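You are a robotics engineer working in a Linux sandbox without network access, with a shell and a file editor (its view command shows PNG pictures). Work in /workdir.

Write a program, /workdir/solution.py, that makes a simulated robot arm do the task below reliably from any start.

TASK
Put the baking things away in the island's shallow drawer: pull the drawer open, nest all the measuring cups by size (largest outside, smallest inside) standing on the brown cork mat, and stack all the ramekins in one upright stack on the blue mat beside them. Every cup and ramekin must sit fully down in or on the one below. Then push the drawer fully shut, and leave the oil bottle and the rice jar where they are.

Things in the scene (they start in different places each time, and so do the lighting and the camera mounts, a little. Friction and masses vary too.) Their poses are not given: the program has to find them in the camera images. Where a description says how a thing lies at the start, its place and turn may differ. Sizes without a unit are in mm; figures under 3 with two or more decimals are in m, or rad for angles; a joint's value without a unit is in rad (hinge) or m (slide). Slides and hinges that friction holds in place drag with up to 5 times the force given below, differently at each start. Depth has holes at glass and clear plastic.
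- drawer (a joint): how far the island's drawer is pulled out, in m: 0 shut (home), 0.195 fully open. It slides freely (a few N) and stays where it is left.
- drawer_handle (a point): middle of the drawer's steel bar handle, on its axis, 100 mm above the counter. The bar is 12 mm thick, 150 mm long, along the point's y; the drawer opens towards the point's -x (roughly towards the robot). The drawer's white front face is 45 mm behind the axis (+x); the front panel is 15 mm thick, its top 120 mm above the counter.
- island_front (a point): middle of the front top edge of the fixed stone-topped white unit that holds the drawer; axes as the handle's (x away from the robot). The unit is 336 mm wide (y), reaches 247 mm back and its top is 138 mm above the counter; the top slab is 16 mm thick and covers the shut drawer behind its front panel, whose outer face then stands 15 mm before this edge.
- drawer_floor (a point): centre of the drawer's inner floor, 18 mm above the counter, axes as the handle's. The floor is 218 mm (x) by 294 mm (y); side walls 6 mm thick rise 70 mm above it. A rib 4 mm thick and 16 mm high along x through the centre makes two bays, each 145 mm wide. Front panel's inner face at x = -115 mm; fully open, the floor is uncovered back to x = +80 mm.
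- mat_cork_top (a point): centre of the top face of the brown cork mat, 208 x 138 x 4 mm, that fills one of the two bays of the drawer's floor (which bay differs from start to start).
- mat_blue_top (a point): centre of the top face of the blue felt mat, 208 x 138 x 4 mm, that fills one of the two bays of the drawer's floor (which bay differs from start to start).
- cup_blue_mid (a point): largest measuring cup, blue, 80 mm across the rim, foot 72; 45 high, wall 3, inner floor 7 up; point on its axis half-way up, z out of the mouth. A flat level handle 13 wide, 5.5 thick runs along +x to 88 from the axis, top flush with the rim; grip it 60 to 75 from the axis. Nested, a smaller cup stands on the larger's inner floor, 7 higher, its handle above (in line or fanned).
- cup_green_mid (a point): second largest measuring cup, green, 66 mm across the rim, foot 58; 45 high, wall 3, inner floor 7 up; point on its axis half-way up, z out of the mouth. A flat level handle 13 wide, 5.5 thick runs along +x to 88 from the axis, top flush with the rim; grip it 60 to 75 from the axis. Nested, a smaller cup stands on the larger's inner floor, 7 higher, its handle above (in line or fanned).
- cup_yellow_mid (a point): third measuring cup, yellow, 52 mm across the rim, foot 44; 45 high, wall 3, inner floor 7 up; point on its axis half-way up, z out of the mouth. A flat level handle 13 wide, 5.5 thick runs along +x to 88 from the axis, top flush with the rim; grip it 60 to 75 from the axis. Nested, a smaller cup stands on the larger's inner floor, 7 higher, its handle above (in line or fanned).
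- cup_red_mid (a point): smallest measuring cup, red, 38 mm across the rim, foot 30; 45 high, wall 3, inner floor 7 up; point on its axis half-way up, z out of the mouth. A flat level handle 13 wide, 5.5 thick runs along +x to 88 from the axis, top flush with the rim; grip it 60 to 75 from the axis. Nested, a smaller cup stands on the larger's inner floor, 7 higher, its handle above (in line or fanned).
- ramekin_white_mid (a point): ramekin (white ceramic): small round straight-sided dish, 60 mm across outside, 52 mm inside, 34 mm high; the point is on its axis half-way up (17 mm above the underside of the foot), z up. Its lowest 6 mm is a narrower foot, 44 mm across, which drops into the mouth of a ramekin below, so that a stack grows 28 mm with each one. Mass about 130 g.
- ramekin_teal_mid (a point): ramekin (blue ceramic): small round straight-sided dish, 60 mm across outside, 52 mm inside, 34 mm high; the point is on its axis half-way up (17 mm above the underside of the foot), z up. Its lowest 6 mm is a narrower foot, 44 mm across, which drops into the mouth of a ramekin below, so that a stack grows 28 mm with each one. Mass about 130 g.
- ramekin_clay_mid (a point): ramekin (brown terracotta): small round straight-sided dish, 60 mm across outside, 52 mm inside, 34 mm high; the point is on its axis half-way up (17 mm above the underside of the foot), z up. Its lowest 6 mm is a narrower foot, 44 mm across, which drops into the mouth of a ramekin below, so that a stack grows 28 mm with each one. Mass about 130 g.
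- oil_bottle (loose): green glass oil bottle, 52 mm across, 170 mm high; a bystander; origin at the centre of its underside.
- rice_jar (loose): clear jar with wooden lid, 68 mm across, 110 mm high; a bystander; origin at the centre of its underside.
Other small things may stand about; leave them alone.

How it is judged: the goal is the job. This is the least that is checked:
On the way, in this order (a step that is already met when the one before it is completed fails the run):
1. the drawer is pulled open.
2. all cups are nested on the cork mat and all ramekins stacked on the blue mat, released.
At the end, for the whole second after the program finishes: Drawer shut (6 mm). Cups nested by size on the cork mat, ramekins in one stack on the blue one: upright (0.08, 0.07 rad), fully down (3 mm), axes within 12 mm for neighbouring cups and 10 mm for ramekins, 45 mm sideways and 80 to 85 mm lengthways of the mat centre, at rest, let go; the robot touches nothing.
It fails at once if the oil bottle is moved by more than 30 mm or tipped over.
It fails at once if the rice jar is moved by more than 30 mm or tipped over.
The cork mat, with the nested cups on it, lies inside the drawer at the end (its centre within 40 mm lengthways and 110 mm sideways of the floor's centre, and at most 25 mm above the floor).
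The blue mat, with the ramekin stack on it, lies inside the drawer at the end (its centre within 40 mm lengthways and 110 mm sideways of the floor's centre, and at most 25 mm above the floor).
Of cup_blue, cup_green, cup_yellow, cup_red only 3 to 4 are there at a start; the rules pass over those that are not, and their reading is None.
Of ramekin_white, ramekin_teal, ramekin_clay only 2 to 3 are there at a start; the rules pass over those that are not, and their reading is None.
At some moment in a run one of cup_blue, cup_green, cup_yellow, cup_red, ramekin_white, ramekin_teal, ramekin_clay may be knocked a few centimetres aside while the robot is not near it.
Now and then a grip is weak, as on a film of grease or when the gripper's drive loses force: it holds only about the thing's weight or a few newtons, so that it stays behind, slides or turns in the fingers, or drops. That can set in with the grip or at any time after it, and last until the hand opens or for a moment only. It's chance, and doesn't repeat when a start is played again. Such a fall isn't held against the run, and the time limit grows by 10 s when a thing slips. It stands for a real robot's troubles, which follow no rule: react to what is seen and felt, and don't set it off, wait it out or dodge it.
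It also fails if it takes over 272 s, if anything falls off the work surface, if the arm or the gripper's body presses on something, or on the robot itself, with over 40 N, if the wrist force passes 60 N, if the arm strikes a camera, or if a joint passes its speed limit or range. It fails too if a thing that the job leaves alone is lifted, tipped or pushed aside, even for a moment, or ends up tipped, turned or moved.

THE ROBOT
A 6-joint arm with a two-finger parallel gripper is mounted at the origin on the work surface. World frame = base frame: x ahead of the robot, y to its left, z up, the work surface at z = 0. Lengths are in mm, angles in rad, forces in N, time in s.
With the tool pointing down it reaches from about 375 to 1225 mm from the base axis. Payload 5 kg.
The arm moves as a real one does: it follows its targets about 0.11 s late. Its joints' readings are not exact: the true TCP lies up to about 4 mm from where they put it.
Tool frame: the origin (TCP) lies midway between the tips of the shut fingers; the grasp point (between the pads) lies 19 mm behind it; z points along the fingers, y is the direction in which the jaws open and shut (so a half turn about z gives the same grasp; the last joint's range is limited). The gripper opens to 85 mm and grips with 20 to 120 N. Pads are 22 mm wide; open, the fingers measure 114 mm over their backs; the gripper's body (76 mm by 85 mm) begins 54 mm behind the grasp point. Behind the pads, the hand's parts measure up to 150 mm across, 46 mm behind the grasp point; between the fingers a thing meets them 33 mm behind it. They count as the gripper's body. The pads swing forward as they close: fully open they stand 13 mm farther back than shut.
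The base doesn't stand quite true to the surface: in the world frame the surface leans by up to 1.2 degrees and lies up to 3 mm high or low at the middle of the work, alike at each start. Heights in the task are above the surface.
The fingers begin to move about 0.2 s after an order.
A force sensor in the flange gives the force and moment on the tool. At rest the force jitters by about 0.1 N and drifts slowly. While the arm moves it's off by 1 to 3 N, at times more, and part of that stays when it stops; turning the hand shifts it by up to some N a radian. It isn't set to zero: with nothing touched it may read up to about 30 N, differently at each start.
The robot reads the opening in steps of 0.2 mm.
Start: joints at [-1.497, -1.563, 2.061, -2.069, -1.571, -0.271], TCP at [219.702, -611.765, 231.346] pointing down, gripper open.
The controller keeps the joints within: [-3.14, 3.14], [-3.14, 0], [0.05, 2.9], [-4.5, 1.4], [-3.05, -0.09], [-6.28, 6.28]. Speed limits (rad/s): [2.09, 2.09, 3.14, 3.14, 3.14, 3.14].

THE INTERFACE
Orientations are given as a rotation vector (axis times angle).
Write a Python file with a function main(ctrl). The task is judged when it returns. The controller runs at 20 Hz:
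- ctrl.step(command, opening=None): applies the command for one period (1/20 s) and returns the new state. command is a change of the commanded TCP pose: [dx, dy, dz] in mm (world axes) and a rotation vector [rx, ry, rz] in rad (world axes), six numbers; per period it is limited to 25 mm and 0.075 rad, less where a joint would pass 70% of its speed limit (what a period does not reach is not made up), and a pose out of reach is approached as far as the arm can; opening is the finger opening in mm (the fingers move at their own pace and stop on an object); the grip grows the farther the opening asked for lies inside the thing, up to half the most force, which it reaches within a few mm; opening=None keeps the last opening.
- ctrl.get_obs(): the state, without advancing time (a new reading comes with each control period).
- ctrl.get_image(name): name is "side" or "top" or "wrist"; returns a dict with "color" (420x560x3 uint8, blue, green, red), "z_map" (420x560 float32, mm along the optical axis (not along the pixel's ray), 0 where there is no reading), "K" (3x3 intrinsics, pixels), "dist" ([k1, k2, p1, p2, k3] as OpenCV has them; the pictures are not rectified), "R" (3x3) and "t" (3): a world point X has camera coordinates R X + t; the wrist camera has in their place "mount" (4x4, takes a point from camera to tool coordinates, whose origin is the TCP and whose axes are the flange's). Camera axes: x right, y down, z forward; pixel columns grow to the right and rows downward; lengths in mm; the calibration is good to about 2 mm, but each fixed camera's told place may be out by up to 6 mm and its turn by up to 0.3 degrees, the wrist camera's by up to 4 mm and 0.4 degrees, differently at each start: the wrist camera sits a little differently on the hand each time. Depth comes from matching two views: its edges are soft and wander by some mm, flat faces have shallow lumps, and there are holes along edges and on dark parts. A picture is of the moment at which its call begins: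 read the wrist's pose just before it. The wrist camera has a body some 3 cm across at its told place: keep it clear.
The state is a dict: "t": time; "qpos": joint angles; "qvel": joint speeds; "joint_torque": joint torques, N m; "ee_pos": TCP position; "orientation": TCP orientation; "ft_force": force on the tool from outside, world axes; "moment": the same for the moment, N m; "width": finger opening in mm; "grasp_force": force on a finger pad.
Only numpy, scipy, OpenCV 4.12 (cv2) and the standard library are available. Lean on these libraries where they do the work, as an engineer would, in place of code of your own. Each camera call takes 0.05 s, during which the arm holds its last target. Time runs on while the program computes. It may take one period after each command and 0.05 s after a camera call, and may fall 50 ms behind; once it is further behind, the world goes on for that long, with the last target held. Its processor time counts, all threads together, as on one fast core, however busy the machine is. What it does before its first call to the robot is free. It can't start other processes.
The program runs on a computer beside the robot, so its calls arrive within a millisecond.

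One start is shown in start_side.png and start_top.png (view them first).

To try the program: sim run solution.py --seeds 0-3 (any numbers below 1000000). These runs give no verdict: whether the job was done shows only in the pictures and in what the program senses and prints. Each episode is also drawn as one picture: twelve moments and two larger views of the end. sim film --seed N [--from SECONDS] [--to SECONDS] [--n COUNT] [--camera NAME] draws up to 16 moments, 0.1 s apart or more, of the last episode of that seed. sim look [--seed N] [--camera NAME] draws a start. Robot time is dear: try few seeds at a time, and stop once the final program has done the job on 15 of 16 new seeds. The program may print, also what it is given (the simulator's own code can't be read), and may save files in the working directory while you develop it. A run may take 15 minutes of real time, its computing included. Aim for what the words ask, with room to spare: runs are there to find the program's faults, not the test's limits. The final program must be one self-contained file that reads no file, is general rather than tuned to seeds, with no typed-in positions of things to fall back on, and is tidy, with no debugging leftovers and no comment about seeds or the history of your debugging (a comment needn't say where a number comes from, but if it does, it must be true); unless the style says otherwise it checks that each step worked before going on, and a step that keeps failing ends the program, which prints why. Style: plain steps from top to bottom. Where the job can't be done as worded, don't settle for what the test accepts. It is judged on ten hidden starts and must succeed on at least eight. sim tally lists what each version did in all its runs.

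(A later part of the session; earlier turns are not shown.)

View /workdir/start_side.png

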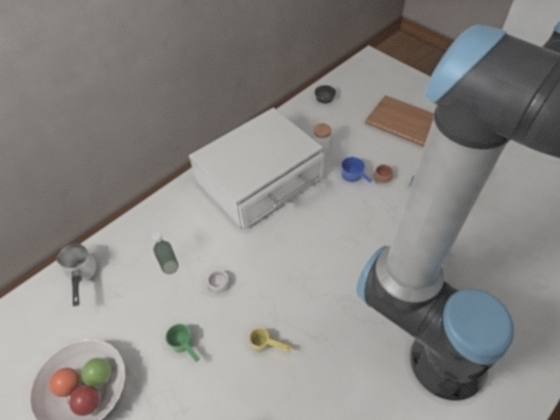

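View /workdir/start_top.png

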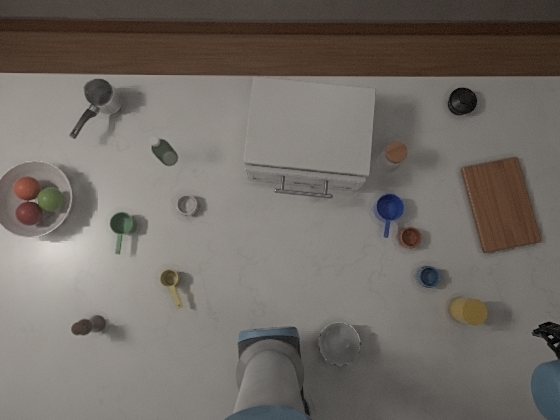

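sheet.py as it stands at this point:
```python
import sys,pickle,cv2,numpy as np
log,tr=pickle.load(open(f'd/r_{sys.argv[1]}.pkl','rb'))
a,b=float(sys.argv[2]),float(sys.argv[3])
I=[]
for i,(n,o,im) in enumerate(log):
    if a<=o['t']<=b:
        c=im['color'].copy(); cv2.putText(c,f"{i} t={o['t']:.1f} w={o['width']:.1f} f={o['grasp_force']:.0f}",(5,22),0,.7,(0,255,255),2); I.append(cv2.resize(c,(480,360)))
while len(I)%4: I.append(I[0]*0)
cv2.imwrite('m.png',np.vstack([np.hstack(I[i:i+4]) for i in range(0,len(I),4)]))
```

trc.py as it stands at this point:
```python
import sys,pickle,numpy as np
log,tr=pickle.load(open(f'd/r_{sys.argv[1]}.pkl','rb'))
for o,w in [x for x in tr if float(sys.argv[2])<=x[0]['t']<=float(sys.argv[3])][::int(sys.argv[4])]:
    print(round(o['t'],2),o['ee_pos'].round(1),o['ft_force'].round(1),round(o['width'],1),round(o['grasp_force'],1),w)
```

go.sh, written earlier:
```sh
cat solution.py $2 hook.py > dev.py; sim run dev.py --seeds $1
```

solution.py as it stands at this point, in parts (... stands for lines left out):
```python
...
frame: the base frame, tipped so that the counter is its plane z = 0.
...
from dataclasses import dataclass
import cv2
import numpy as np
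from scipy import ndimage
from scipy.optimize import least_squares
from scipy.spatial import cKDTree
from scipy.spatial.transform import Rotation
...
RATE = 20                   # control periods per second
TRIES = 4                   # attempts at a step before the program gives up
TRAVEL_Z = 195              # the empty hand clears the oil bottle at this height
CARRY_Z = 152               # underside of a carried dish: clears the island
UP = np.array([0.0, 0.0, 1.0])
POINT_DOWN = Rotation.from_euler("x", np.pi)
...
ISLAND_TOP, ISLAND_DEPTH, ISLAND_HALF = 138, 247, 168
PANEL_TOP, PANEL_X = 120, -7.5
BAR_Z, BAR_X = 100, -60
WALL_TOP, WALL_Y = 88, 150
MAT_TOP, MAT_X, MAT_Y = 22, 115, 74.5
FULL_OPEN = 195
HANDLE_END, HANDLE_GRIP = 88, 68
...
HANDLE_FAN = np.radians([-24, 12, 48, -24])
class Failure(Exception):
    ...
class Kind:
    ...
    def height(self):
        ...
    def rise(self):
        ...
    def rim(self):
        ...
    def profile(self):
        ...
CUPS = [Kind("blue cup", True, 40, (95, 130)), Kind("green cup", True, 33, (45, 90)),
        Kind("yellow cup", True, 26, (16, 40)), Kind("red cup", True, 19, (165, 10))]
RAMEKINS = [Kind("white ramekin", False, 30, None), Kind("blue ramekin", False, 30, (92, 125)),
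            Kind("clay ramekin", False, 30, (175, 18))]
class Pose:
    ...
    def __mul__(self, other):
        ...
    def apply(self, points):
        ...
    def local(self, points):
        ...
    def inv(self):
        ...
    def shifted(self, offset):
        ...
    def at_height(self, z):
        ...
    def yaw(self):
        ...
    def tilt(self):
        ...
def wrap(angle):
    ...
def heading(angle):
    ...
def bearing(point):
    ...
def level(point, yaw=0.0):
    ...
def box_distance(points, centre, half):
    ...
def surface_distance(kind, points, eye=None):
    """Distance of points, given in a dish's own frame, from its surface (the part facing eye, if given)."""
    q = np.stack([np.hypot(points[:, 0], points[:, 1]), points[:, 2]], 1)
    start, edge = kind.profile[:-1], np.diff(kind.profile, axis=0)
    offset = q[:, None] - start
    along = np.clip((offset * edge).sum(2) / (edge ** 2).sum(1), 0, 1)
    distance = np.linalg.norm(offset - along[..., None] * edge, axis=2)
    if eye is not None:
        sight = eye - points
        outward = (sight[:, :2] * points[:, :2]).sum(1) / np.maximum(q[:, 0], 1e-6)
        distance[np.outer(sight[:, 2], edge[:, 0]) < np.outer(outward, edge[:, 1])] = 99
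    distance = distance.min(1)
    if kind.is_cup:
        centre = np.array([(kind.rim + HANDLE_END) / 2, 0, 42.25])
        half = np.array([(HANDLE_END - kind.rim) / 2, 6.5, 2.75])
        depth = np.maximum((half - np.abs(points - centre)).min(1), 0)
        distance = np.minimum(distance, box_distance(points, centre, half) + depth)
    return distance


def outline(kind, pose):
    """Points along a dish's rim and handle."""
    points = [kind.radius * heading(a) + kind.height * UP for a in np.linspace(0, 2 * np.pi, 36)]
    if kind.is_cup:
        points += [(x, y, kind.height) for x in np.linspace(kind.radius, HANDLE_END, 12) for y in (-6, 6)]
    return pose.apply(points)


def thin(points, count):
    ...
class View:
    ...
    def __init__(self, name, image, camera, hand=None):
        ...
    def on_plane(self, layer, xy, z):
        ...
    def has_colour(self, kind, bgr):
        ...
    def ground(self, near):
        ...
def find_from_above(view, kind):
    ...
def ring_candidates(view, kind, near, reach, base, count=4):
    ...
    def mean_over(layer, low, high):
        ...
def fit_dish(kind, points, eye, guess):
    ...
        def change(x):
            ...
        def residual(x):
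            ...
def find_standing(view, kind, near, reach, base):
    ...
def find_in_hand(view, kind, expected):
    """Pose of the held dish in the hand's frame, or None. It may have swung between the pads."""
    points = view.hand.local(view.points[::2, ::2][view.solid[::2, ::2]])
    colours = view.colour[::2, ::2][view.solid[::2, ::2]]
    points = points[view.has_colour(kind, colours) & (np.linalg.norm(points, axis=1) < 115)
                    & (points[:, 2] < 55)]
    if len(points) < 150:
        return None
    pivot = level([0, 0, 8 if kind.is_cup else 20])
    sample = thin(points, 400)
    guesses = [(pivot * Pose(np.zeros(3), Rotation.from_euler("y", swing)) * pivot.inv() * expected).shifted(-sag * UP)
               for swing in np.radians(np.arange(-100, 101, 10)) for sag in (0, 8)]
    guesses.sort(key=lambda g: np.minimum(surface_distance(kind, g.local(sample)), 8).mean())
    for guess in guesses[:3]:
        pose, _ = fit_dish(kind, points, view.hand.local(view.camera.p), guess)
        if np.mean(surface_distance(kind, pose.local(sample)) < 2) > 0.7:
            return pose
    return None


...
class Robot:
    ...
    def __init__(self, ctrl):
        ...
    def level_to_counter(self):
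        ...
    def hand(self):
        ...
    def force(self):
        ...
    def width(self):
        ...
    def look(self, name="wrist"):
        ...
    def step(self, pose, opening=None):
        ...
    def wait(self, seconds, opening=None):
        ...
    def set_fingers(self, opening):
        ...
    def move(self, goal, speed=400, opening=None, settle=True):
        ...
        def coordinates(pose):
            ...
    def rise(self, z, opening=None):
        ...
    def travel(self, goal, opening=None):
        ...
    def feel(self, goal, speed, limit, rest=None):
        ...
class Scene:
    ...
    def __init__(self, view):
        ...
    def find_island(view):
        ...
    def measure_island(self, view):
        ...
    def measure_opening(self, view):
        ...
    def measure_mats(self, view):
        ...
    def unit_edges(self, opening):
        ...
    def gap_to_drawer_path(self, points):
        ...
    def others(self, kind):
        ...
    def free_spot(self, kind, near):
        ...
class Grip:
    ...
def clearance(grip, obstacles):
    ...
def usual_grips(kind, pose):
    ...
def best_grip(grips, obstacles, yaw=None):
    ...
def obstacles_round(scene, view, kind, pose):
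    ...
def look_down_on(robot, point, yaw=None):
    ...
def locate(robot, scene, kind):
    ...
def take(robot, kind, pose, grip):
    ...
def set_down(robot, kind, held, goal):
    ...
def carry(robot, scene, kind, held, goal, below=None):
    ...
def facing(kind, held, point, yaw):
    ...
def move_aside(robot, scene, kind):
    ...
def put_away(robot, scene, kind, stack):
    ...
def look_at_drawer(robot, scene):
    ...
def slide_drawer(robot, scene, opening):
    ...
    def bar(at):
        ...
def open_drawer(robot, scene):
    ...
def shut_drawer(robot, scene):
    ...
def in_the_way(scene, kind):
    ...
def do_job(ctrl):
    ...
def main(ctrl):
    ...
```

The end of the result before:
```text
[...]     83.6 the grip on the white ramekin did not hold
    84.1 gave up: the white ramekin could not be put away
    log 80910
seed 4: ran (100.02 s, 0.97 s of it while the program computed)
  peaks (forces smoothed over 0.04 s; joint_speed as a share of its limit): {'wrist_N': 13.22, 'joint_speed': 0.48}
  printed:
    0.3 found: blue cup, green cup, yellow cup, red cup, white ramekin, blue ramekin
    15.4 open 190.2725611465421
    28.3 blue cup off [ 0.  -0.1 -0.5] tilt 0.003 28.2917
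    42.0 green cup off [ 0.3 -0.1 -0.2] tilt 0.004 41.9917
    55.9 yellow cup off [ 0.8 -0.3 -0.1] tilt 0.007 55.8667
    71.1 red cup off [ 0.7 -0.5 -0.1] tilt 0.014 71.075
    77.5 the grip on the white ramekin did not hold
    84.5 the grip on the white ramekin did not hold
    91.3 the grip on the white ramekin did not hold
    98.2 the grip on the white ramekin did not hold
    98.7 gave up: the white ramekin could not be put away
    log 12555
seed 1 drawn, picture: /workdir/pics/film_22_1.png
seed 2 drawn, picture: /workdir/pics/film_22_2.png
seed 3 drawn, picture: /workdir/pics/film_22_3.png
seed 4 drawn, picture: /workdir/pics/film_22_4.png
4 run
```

```bash
cd /workdir; cat > rp.py <<'E'
import solution as S, pickle, numpy as np, sys
from solution import *
class C:
    def __init__(s,log): s.log=log; s.i=0
    def get_obs(s): return s.log[s.i][1]
    def get_image(s,n): return s.log[s.i][2]
def load(tag):
    View.rays.clear(); log,tr=pickle.load(open(f'd/r_{tag}.pkl','rb')); c=C(log); r=Robot(c); sc=Scene(r.look('top'))
    def view(i): c.i=i; return r.look(log[i][0])
    return r,sc,view,log
E
python3 sheet.py 4439 0 14; cp m.png m2.png; python3 sheet.py 4439 86 100; python3 -c "
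import cv2,numpy as np
cv2.imwrite('m.png',np.vstack([cv2.imread('m2.png'),cv2.imread('m.png')]))"; python3 trc.py 4439 19 26 2 | tail -45
```

View /workdir/m.png

```text
21.52 [495.3  47.7  86.4] [  0.7  -4.8 -18.8] 18.0 1.3 None
21.62 [486.5  46.   86.5] [  0.2  -4.8 -18.4] 18.0 1.3 None
21.73 [477.6  44.3  86.6] [  0.2  -5.6 -17.5] 18.0 1.3 None
21.82 [468.8  42.5  86.8] [  1.2  -6.3 -18.2] 18.0 1.3 None
21.93 [460.   40.8  86.9] [  1.2  -5.1 -17.2] 18.0 1.3 None
22.02 [451.2  39.   87. ] [  0.8  -6.2 -16.9] 18.0 1.3 None
22.12 [442.4  37.3  87.1] [  0.9  -5.1 -16.6] 18.0 1.3 None
22.23 [433.6  35.5  87.3] [  0.9  -5.4 -17.4] 18.0 1.3 None
22.32 [424.7  33.8  87.4] [  0.9  -5.5 -16.3] 18.0 1.3 None
22.43 [415.9  32.1  87.5] [  0.3  -5.7 -17.2] 18.0 1.3 None
22.52 [407.3  30.4  87.6] [  0.1  -4.5 -16.8] 18.0 1.1 None
22.62 [400.8  29.2  87.7] [ -1.   -4.5 -16. ] 18.0 0.9 None
22.73 [397.9  28.7  87.6] [ -0.6  -3.7 -16.2] 18.0 1.0 None
22.82 [397.3  28.6  87.6] [  0.4  -3.4 -16.8] 18.0 1.2 None
22.93 [396.6  28.4  87.6] [  0.1  -3.5 -16.6] 18.0 1.2 None
23.02 [395.8  28.3  87.7] [ -0.1  -3.4 -16.2] 18.0 1.2 None
23.12 [395.   28.1  87.7] [ -0.4  -3.8 -16. ] 18.0 1.2 None
23.23 [394.3  27.9  87.7] [  0.   -3.6 -16.3] 18.0 1.2 None
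23.32 [393.5  27.8  87.7] [ -0.2  -3.5 -16.6] 18.0 1.2 None
23.43 [392.7  27.6  87.7] [ -0.3  -3.8 -16.3] 18.0 1.2 None
23.52 [391.9  27.5  87.7] [ -0.5  -3.9 -16.2] 18.0 1.2 None
23.62 [391.1  27.3  87.7] [  0.   -3.6 -16.6] 18.0 1.2 None
23.73 [390.3  27.2  87.7] [ -0.3  -4.1 -16.5] 18.0 1.2 None
23.82 [389.6  27.   87.7] [ -0.2  -4.2 -16.1] 18.0 1.2 None
23.93 [388.8  26.9  87.8] [ -0.1  -4.  -16.2] 18.0 1.2 None
24.02 [388.   26.7  87.8] [ -0.3  -3.6 -16.4] 18.0 1.1 None
24.12 [387.6  26.6  87.8] [  0.4  -3.7 -15.9] 18.0 1.1 None
24.23 [387.9  26.9  87.6] [ -2.3  -3.1 -17.1] 18.0 0.0 None
24.32 [389.6  27.2  87.5] [ -2.6  -3.3 -17.6] 18.0 0.0 34
24.43 [390.1  27.3  87.5] [ -2.9  -3.6 -17.5] 18.0 0.0 34
24.52 [390.2  27.3  87.5] [ -2.9  -3.6 -17.6] 31.3 0.0 34
24.62 [390.2  27.3  87.5] [ -2.7  -3.6 -17.5] 34.0 0.0 34
24.73 [390.2  27.3  87.5] [ -2.8  -3.5 -17.6] 34.0 0.0 None
24.82 [390.   27.4  88.4] [ -3.1  -3.3 -19.3] 34.0 0.0 None
24.93 [389.9  27.6  97.8] [ -3.1  -2.4 -21. ] 34.0 0.0 None
25.02 [390.4  27.8 119.7] [ -2.7  -2.1 -20.5] 34.0 0.0 None
25.12 [391.1  28.  148.7] [ -2.9  -2.5 -18.6] 34.0 0.0 None
25.23 [391.7  28.3 175.7] [ -2.5  -2.8 -16.6] 34.0 0.0 None
25.32 [391.9  28.5 192.2] [ -3.4  -3.6 -17. ] 34.0 0.0 85
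25.43 [392.1  28.7 196.7] [ -3.3  -2.9 -17.7] 34.0 0.0 85
25.52 [393.9  29.2 197.6] [ -3.3  -3.6 -17.2] 40.0 0.0 85
25.62 [397.7  29.8 198.4] [ -3.7  -2.9 -17.7] 54.6 0.0 85
25.73 [403.3  30.8 199.6] [ -4.1  -3.  -17.3] 69.0 0.0 85
25.82 [410.7  32.1 201.1] [ -4.1  -3.4 -17.5] 82.4 0.0 85
25.93 [419.4  33.6 203. ] [ -2.2  -3.1 -18.2] 85.0 0.0 85
```

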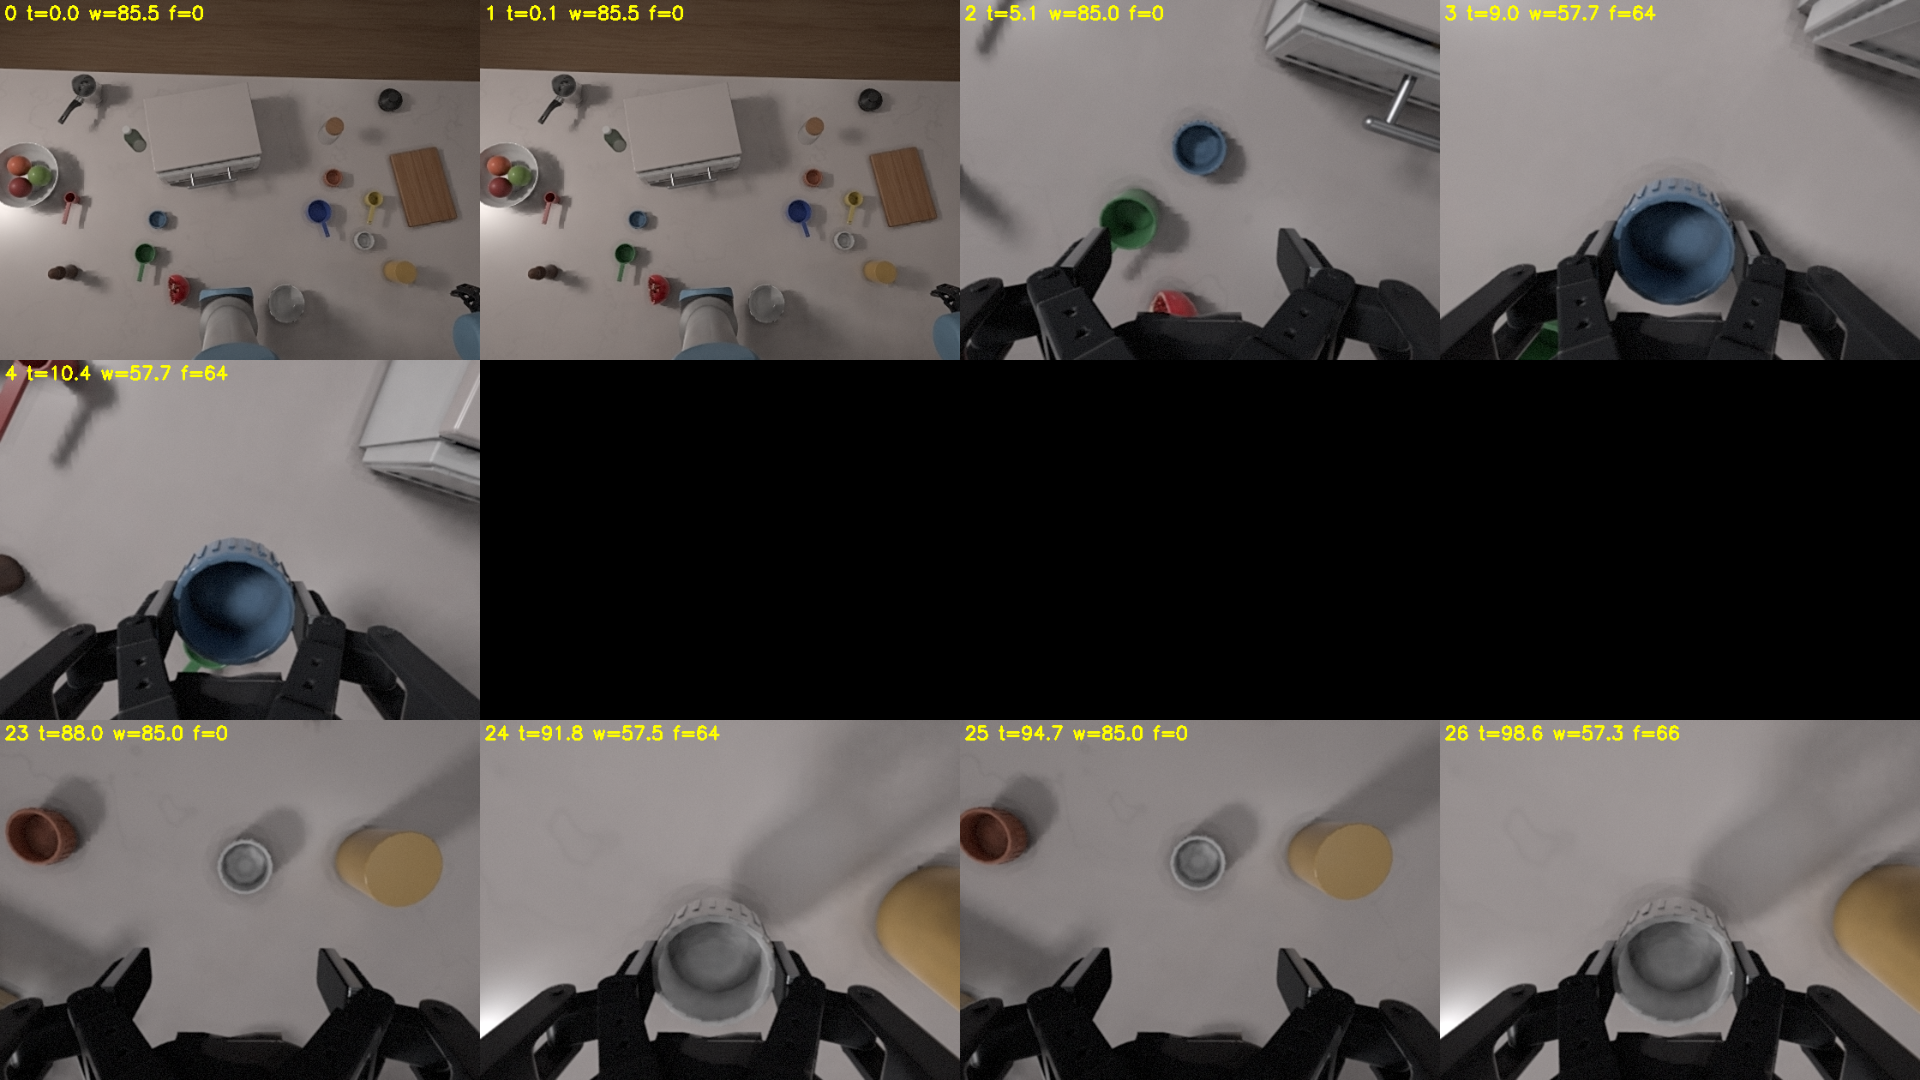

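```bash
cd /workdir; python3 - <<'E'
s=open('solution.py').read()
s=s.replace('''    points = points[view.has_colour(kind, colours) & (np.linalg.norm(points, axis=1) < 115)
                    & (points[:, 2] < 55)]
''','''    if kind.is_cup:
        points = points[view.has_colour(kind, colours) & (np.linalg.norm(points, axis=1) < 115)]
    else:
        points = points[box_distance(points, [0, 0, 13], [45, 28, 37]) == 0]
''')
open('solution.py','w').write(s)
E
cat > droptest.py <<'E'

def do_job(ctrl):
    robot = Robot(ctrl); scene = Scene(robot.look("top"))
    for i,kind in enumerate(sorted(scene.dishes,key=lambda k:bearing(scene.dishes[k].p))):
        pose, view = locate(robot, scene, kind)
        grip, gap = best_grip(usual_grips(kind, pose), obstacles_round(scene, view, kind, pose), bearing(pose.p))
        held = take(robot, kind, pose, grip)
        if held is None: print('none'); continue
        robot.wait(.3); w=robot.width+1.4
        while robot.width>5 and w<robot.width+3:
            robot.wait(.35,w); w+=.2
            if robot.state['grasp_force']<8: 
                h=find_in_hand(robot.look(),kind,held)
                print(kind.name,round(w,1),round(robot.width,1),round(robot.state['grasp_force'],1),h and (h.p.round(),round(h.tilt,2)))
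                if h is None or h.p[2]<-60: break
        robot.wait(1,85); look_down_on(robot,pose.p)
E
sh go.sh 3; sh go.sh 5-6 droptest.py
```

```text
seed 3: ran (113.71 s, 1.11 s of it while the program computed)
  peaks (forces smoothed over 0.04 s; joint_speed as a share of its limit): {'wrist_N': 29.79, 'joint_speed': 0.59}
  printed:
    0.4 found: blue cup, green cup, yellow cup, white ramekin, blue ramekin, clay ramekin
    15.6 open 190.13965609758372
    29.8 blue cup off [-0.5  0.1 -0.5] tilt 0.004 29.7667
    42.8 green cup off [ 0.2  0.2 -0.1] tilt 0.003 42.7417
    56.3 yellow cup off [ 0.2 -0.1  0.1] tilt 0.003 56.2917
    68.8 white ramekin off [-0.4 -0.8  0. ] tilt 0.001 68.7083
    83.7 blue ramekin off [-0.5 -0.5  0.2] tilt 0.007 83.6333
    98.6 clay ramekin off [-0.3 -0.3 -0.1] tilt 0.005 98.575
    112.3 shut 1.1508726787805355
    112.3 done: everything is put away and the drawer is shut
    log 80910
seed 3 drawn, picture: /workdir/pics/film_23_3.png
1 run
seed 5: ran (65.43 s, 0.48 s of it while the program computed)
  peaks (forces smoothed over 0.04 s; joint_speed as a share of its limit): {'wrist_N': 14.86, 'joint_speed': 0.49}
  printed:
    8.9 yellow cup 13.1 12.9 3.0 (array([ 50.,  -2., -56.]), np.float64(0.37))
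    9.3 yellow cup 13.3 13.1 0.0 (array([ -5.,   2., -86.]), np.float64(1.01))
    19.0 clay ramekin 60.1 59.9 6.3 (array([-0., -2., -9.]), np.float64(0.01))
    19.4 clay ramekin 60.3 60.2 3.0 (array([-0., -2., -9.]), np.float64(0.01))
    19.8 clay ramekin 60.5 60.4 0.7 (array([-0., -2., -9.]), np.float64(0.01))
    20.2 clay ramekin 60.7 60.6 0.0 None
    29.9 green cup 13.1 12.9 3.1 (array([ 58.,  -2., -48.]), np.float64(0.22))
    30.3 green cup 13.3 13.1 0.0 (array([  8.,   3., -96.]), np.float64(0.64))
    42.5 blue cup 13.1 12.9 3.1 (array([ 45.,  -2., -57.]), np.float64(0.42))
    43.0 blue cup 13.3 13.1 0.0 None
    51.8 white ramekin 59.1 58.8 3.9 (array([ 0., -2., -9.]), np.float64(0.01))
    52.2 white ramekin 59.3 59.1 0.7 (array([ 0., -2., -9.]), np.float64(0.01))
    52.6 white ramekin 59.5 59.3 0.0 None
    61.8 red cup 13.1 12.9 3.1 (array([ 54.,  -2., -50.]), np.float64(0.27))
    62.2 red cup 13.3 13.1 0.0 None
    64.1 done: everything is put away and the drawer is shut
    log 39969
seed 6: ran (69.69 s, 0.49 s of it while the program computed)
  peaks (forces smoothed over 0.04 s; joint_speed as a share of its limit): {'wrist_N': 15.57, 'joint_speed': 0.47}
  printed:
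    9.1 yellow cup 13.1 12.9 3.3 (array([ 53.,  -2., -53.]), np.float64(0.3))
    9.5 yellow cup 13.3 13.1 0.0 (array([ -2.,  -2., -90.]), np.float64(0.95))
    18.5 white ramekin 59.5 59.3 4.8 (array([ 0., -2., -8.]), np.float64(0.0))
    18.9 white ramekin 59.7 59.5 1.7 (array([ 1., -2., -8.]), np.float64(0.0))
    19.3 white ramekin 59.9 59.7 0.0 None
    26.3 the grip on the green cup did not hold
    26.9 none
    35.8 clay ramekin 59.1 58.8 5.6 (array([ 0., -2., -8.]), np.float64(0.0))
    36.2 clay ramekin 59.3 59.1 2.0 (array([ 0., -2., -8.]), np.float64(0.0))
    36.6 clay ramekin 59.5 59.3 0.0 (array([25.,  2., 29.]), np.float64(1.68))
    37.0 clay ramekin 59.7 59.5 0.0 None
    49.9 red cup 18.0 17.8 7.2 (array([ 60.,  -2., -43.]), np.float64(0.17))
    50.3 red cup 18.2 18.0 6.1 (array([ 48.,   0., -53.]), np.float64(0.38))
    50.7 red cup 18.4 18.2 5.0 (array([ 30.,   1., -62.]), np.float64(0.66))
    63.5 blue cup 13.1 12.9 3.3 (array([ 50.,  -2., -56.]), np.float64(0.37))
    63.9 blue cup 13.3 13.1 0.0 None
    68.3 done: everything is put away and the drawer is shut
    log 11998
seed 5 drawn, picture: /workdir/pics/film_25_5.png
seed 6 drawn, picture: /workdir/pics/film_25_6.png
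2 run
```

View /workdir/pics/film_23_3.png

```bash
cd /workdir; cp d/r_39969.pkl d/r_1.pkl; cp d/r_11998.pkl d/r_2.pkl; python3 -c "
import pickle,cv2,numpy as np
I=[]
for t in (1,2):
  log,tr=pickle.load(open(f'd/r_{t}.pkl','rb'))
  for i,(n,o,im) in enumerate(log):
    if n=='wrist' and ((o['width']>80 and log[i-1][1]['width']<80) or t==2 and (25<o['t']<27 or 49<o['t']<51)):
        c=im['color'].copy(); cv2.putText(c,f'{t} {i} {o[\"t\"]:.1f}',(5,22),0,.7,(0,255,255),2); I.append(cv2.resize(c,(480,360)))
while len(I)%4: I.append(I[0]*0)
cv2.imwrite('m.png',np.vstack([np.hstack(I[i:i+4]) for i in range(0,len(I),4)]))"; python3 trc.py 2 25 27 1;  python3 trc.py 80910 105 111 2
```

View /workdir/m.png

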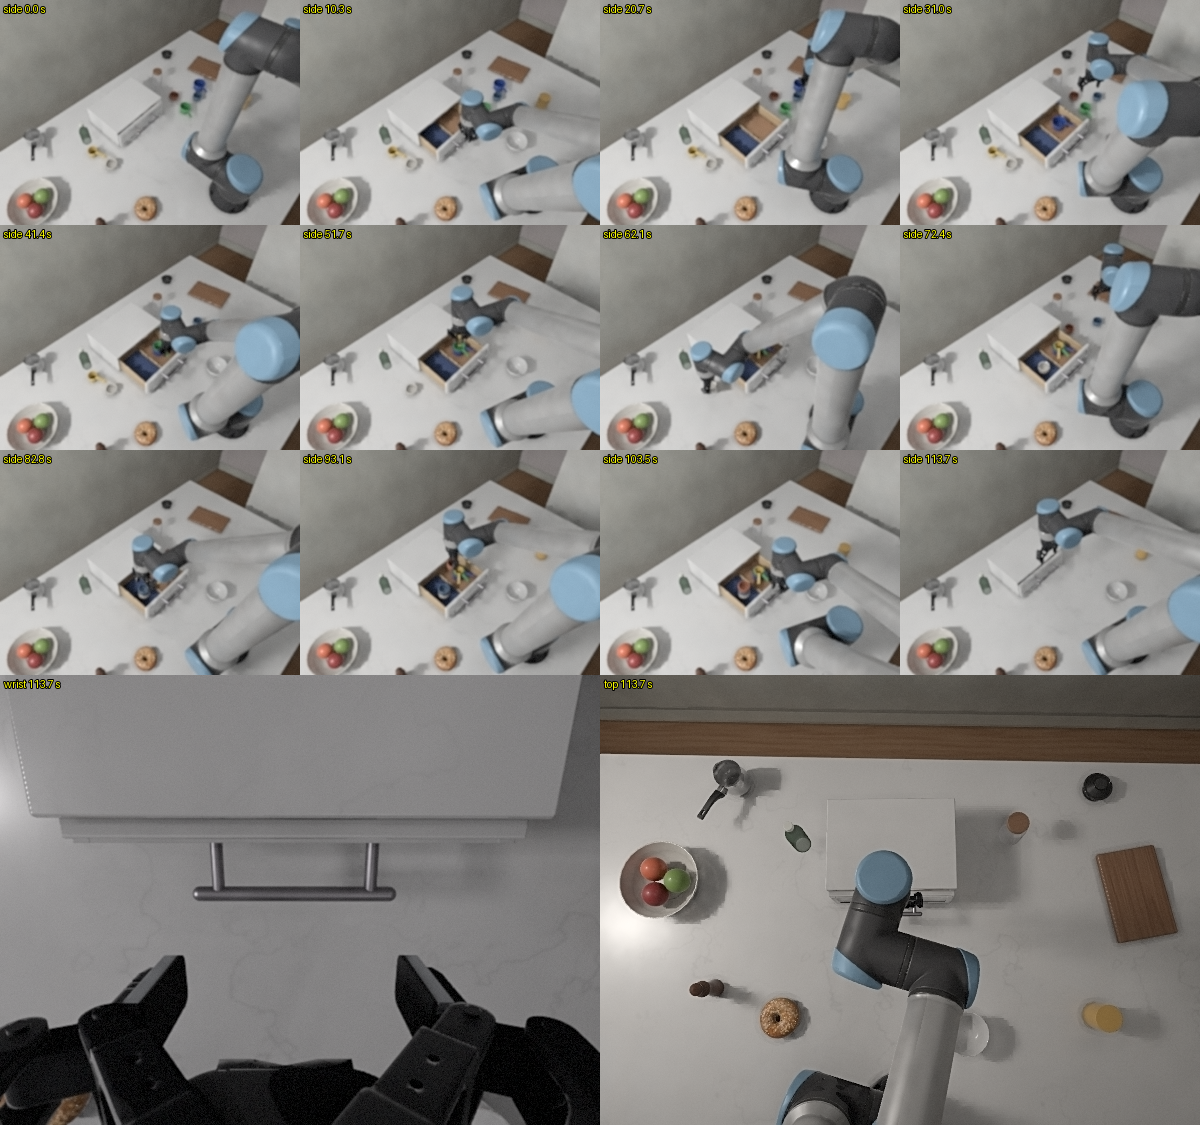

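```text
25.03 [ 491.9 -251.2   49.2] [-10.7  15.3   2.2] 36.0 0.0 None
25.08 [ 491.9 -251.2   46.2] [-10.   15.9   1.9] 36.0 0.0 None
25.13 [ 491.8 -251.2   43.7] [-10.4  15.9   1.8] 36.0 0.0 None
25.18 [ 491.7 -251.2   42.3] [-10.5  16.    2.5] 36.0 0.0 None
25.23 [ 491.7 -251.2   41.7] [-10.8  15.8   2.5] 36.0 0.0 0
25.28 [ 491.7 -251.2   41.5] [-10.7  15.5   2.9] 36.0 0.0 0
25.33 [ 491.8 -251.2   41.4] [-10.6  15.7   2.9] 36.0 0.0 0
25.38 [ 491.8 -251.3   41.4] [-10.5  15.7   2.7] 36.0 0.0 0
25.43 [ 491.8 -251.3   41.4] [-10.6  15.9   2.7] 30.2 0.0 0
25.48 [ 491.8 -251.3   41.4] [-10.5  15.9   2.8] 22.6 0.0 0
25.53 [ 491.8 -251.3   41.4] [-10.5  15.8   2.7] 15.3 0.0 0
25.58 [ 491.8 -251.3   41.5] [-10.3  15.6   4.2] 10.7 59.2 0
25.63 [ 491.9 -251.3   41.5] [-10.4  15.9   3.7] 10.7 58.8 None
25.68 [ 491.9 -251.4   41.5] [-10.3  15.7   3.8] 10.7 58.8 None
25.73 [ 491.9 -251.3   41.6] [-10.4  16.2   2.8] 10.7 58.6 None
25.78 [ 491.8 -251.2   42.2] [-10.2  15.9   0.7] 10.7 58.4 None
25.83 [ 491.7 -251.    44.3] [-9.5 15.3  0.2] 12.4 15.9 None
25.88 [ 491.7 -250.9   48.4] [-10.6  15.4   0.4] 12.9 3.7 None
25.93 [ 491.8 -250.9   53.7] [-10.5  15.    0.6] 12.9 2.1 None
25.98 [ 492.  -251.    59.1] [-10.4  15.1   2.7] 8.7 0.0 None
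26.03 [ 492.2 -251.    63.1] [-10.7  15.9   3.3] 1.1 0.0 None
26.08 [ 492.3 -251.    65.3] [-10.9  15.2   2.1] 0.0 0.0 None
26.13 [ 492.3 -251.    66.1] [-10.6  15.5   1.7] 0.0 0.0 None
26.18 [ 492.2 -250.9   66.4] [-10.3  15.5   1.1] 0.0 0.0 None
26.23 [ 492.2 -250.9   66.5] [-10.4  15.5   1.3] 0.0 0.0 None
26.28 [ 492.2 -250.9   66.5] [-10.5  15.5   1.3] 0.0 0.0 None
26.38 [ 492.1 -250.8   66.4] [-10.4  15.5   1.5] 0.0 0.0 36
26.43 [ 492.1 -250.8   66.4] [-10.4  15.4   1.4] 0.0 0.0 36
26.48 [ 492.1 -250.8   66.4] [-10.5  15.4   1.4] 0.0 0.0 36
26.53 [ 492.1 -250.8   66.4] [-10.4  15.5   1.5] 0.0 0.0 36
26.58 [ 492.1 -250.8   66.4] [-10.2  15.4   1.3] 6.0 0.0 36
26.63 [ 492.1 -250.8   66.4] [-10.4  15.4   1.6] 13.3 0.0 36
26.68 [ 492.1 -250.8   66.4] [-10.3  15.4   1.4] 20.9 0.0 36
26.73 [ 492.1 -250.8   66.4] [-10.4  15.3   1.4] 28.2 0.0 36
26.78 [ 492.1 -250.8   66.4] [-10.7  15.5   1.6] 35.1 0.0 None
26.83 [ 492.1 -250.8   66.4] [-10.5  15.4   1.4] 36.0 0.0 None
26.88 [ 492.1 -250.8   66.4] [-10.3  15.3   1.3] 36.0 0.0 None
26.93 [ 492.1 -250.8   66.4] [-10.4  15.4   1.5] 36.0 0.0 None
26.98 [ 492.1 -250.8   66.5] [-10.3  15.2   0.7] 36.0 0.0 None
105.03 [327.   25.2  91.1] [ 4.6 -1.5  0.6] 18.4 0.0 18.0
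105.12 [327.   25.2  91.1] [ 4.4 -1.2  0.6] 18.0 0.0 None
105.22 [327.   25.2  91.1] [ 4.4 -1.5  0.9] 18.0 0.0 None
105.33 [328.4  25.3  91.1] [-5.5 -1.3  6.4] 18.0 4.6 None
105.42 [333.2  25.4  91. ] [-1.9 -0.5  4.1] 18.0 2.8 None
105.53 [341.1  25.6  90.9] [-0.8 -0.5  2.8] 18.0 2.5 None
105.62 [349.9  25.9  90.7] [-1.3 -0.4  2.4] 18.0 2.5 None
105.72 [358.8  26.1  90.6] [-1.5 -0.8  2.6] 18.0 2.5 None
105.83 [367.8  26.4  90.4] [-1.  -1.2  2.5] 18.0 2.5 None
105.92 [376.8  26.6  90.3] [-1.1 -0.8  2.5] 18.0 2.5 None
106.03 [385.8  26.9  90.2] [-0.5 -0.9  2.9] 18.0 2.5 None
106.12 [394.8  27.1  90. ] [-1.4 -1.2  3.2] 18.0 2.5 None
106.22 [403.8  27.4  89.9] [-1.4 -2.2  3.7] 18.0 2.5 None
106.33 [412.8  27.6  89.8] [-1.  -1.3  2.1] 18.0 2.5 None
106.42 [421.8  27.9  89.7] [-0.3 -1.2  3.1] 18.0 2.5 None
106.53 [430.8  28.1  89.5] [-1.9 -1.9  3.1] 18.0 2.5 None
106.62 [439.8  28.4  89.4] [-1.6 -1.4  3. ] 18.0 2.5 None
106.72 [448.8  28.6  89.3] [-0.9 -0.9  2.4] 18.0 2.5 None
106.83 [457.8  28.9  89.2] [-1.  -1.2  3.1] 18.0 2.5 None
106.92 [466.8  29.1  89. ] [-1.4 -1.8  4.4] 18.0 2.5 None
107.03 [475.8  29.4  88.9] [-0.7 -1.5  4.4] 18.0 2.5 None
107.12 [484.8  29.6  88.8] [-0.5 -1.4  4.1] 18.0 2.5 None
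107.22 [493.8  29.9  88.7] [-1.7 -2.2  2.9] 18.0 2.4 None
107.33 [502.1  30.1  88.6] [-0.2 -0.7  2.7] 18.0 2.1 None
107.42 [507.8  30.3  88.6] [ 0.4 -0.9  2.7] 18.0 1.9 None
107.53 [509.7  30.3  88.5] [-0.5 -1.1  4.9] 18.0 2.2 None
107.62 [510.4  30.3  88.5] [-0.6 -1.   5.2] 18.0 2.3 None
107.72 [511.2  30.4  88.5] [-0.8 -1.2  4.8] 18.0 2.3 None
107.83 [512.   30.4  88.5] [-0.7 -1.9  4.6] 18.0 2.3 None
107.92 [512.8  30.4  88.5] [-0.8 -2.   4.5] 18.0 2.3 None
108.03 [513.6  30.4  88.5] [-0.7 -1.8  4.6] 18.0 2.3 None
108.12 [514.4  30.4  88.5] [-0.6 -1.5  4.9] 18.0 2.3 None
108.22 [515.2  30.5  88.5] [-0.8 -2.3  5.1] 18.0 2.3 None
108.33 [516.   30.5  88.4] [-0.7 -1.5  5.4] 18.0 2.3 None
108.42 [516.8  30.5  88.4] [-0.5 -1.5  5.1] 18.0 2.3 None
108.53 [517.6  30.5  88.4] [-0.8 -1.8  4.5] 18.0 2.3 None
108.62 [518.4  30.6  88.4] [-0.6 -1.8  4.9] 18.0 2.3 None
108.72 [519.1  30.6  88.4] [-6.2 -2.   9.6] 18.0 5.3 None
108.83 [519.4  30.6  88.2] [-19.3  -2.   24.5] 18.0 12.1 None
108.92 [519.1  30.5  88.4] [-5.3 -2.9  9.3] 18.0 4.7 None
109.03 [519.   30.5  88.4] [-0.7 -2.8  5.4] 18.0 2.8 None
109.12 [517.7  30.5  88.5] [ 4.1 -1.4 -0.2] 18.0 0.0 34
109.22 [516.5  30.5  88.5] [ 4.  -1.2 -0.2] 18.0 0.0 34
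109.33 [516.3  30.5  88.5] [ 4.2 -1.5 -0.3] 24.0 0.0 34
109.42 [516.3  30.5  88.5] [ 4.1 -1.6 -0.3] 34.0 0.0 34
109.53 [516.3  30.5  88.5] [ 4.4 -1.4 -0.5] 34.0 0.0 None
109.62 [516.2  30.5  88.5] [ 4.2 -1.2 -0.7] 34.0 0.0 None
109.72 [516.   30.7  92.4] [ 3.8 -1.4 -1.7] 34.0 0.0 None
109.83 [516.1  30.9 107.8] [ 4.6 -1.  -0.9] 34.0 0.0 None
109.92 [516.9  31.2 133.7] [ 3.7 -2.5  0.2] 34.0 0.0 None
110.03 [517.7  31.6 162.1] [ 4.6 -0.3  0.2] 34.0 0.0 None
110.12 [518.2  32.  184.3] [ 4.1 -1.6  2. ] 34.0 0.0 None
110.22 [518.3  32.1 193.8] [ 4.2 -1.4  1.1] 34.0 0.0 85
110.33 [517.9  32.3 195.5] [ 4.3 -1.6 -0.6] 34.0 0.0 85
110.42 [517.8  32.3 196.3] [ 5.2 -1.3 -0.4] 47.3 0.0 85
110.53 [517.8  32.3 197.5] [ 4.3 -1.4 -0.3] 61.9 0.0 85
110.62 [517.9  32.4 199. ] [ 4.2 -1.5  0.2] 75.9 0.0 85
110.72 [517.9  32.4 201. ] [ 5.  -0.7 -0.4] 85.0 0.0 85
110.83 [518.   32.4 203.3] [ 4.5 -1.5 -0.6] 85.0 0.0 85
110.92 [518.1  32.5 205.8] [ 4.  -1.   0.1] 85.0 0.0 85
```

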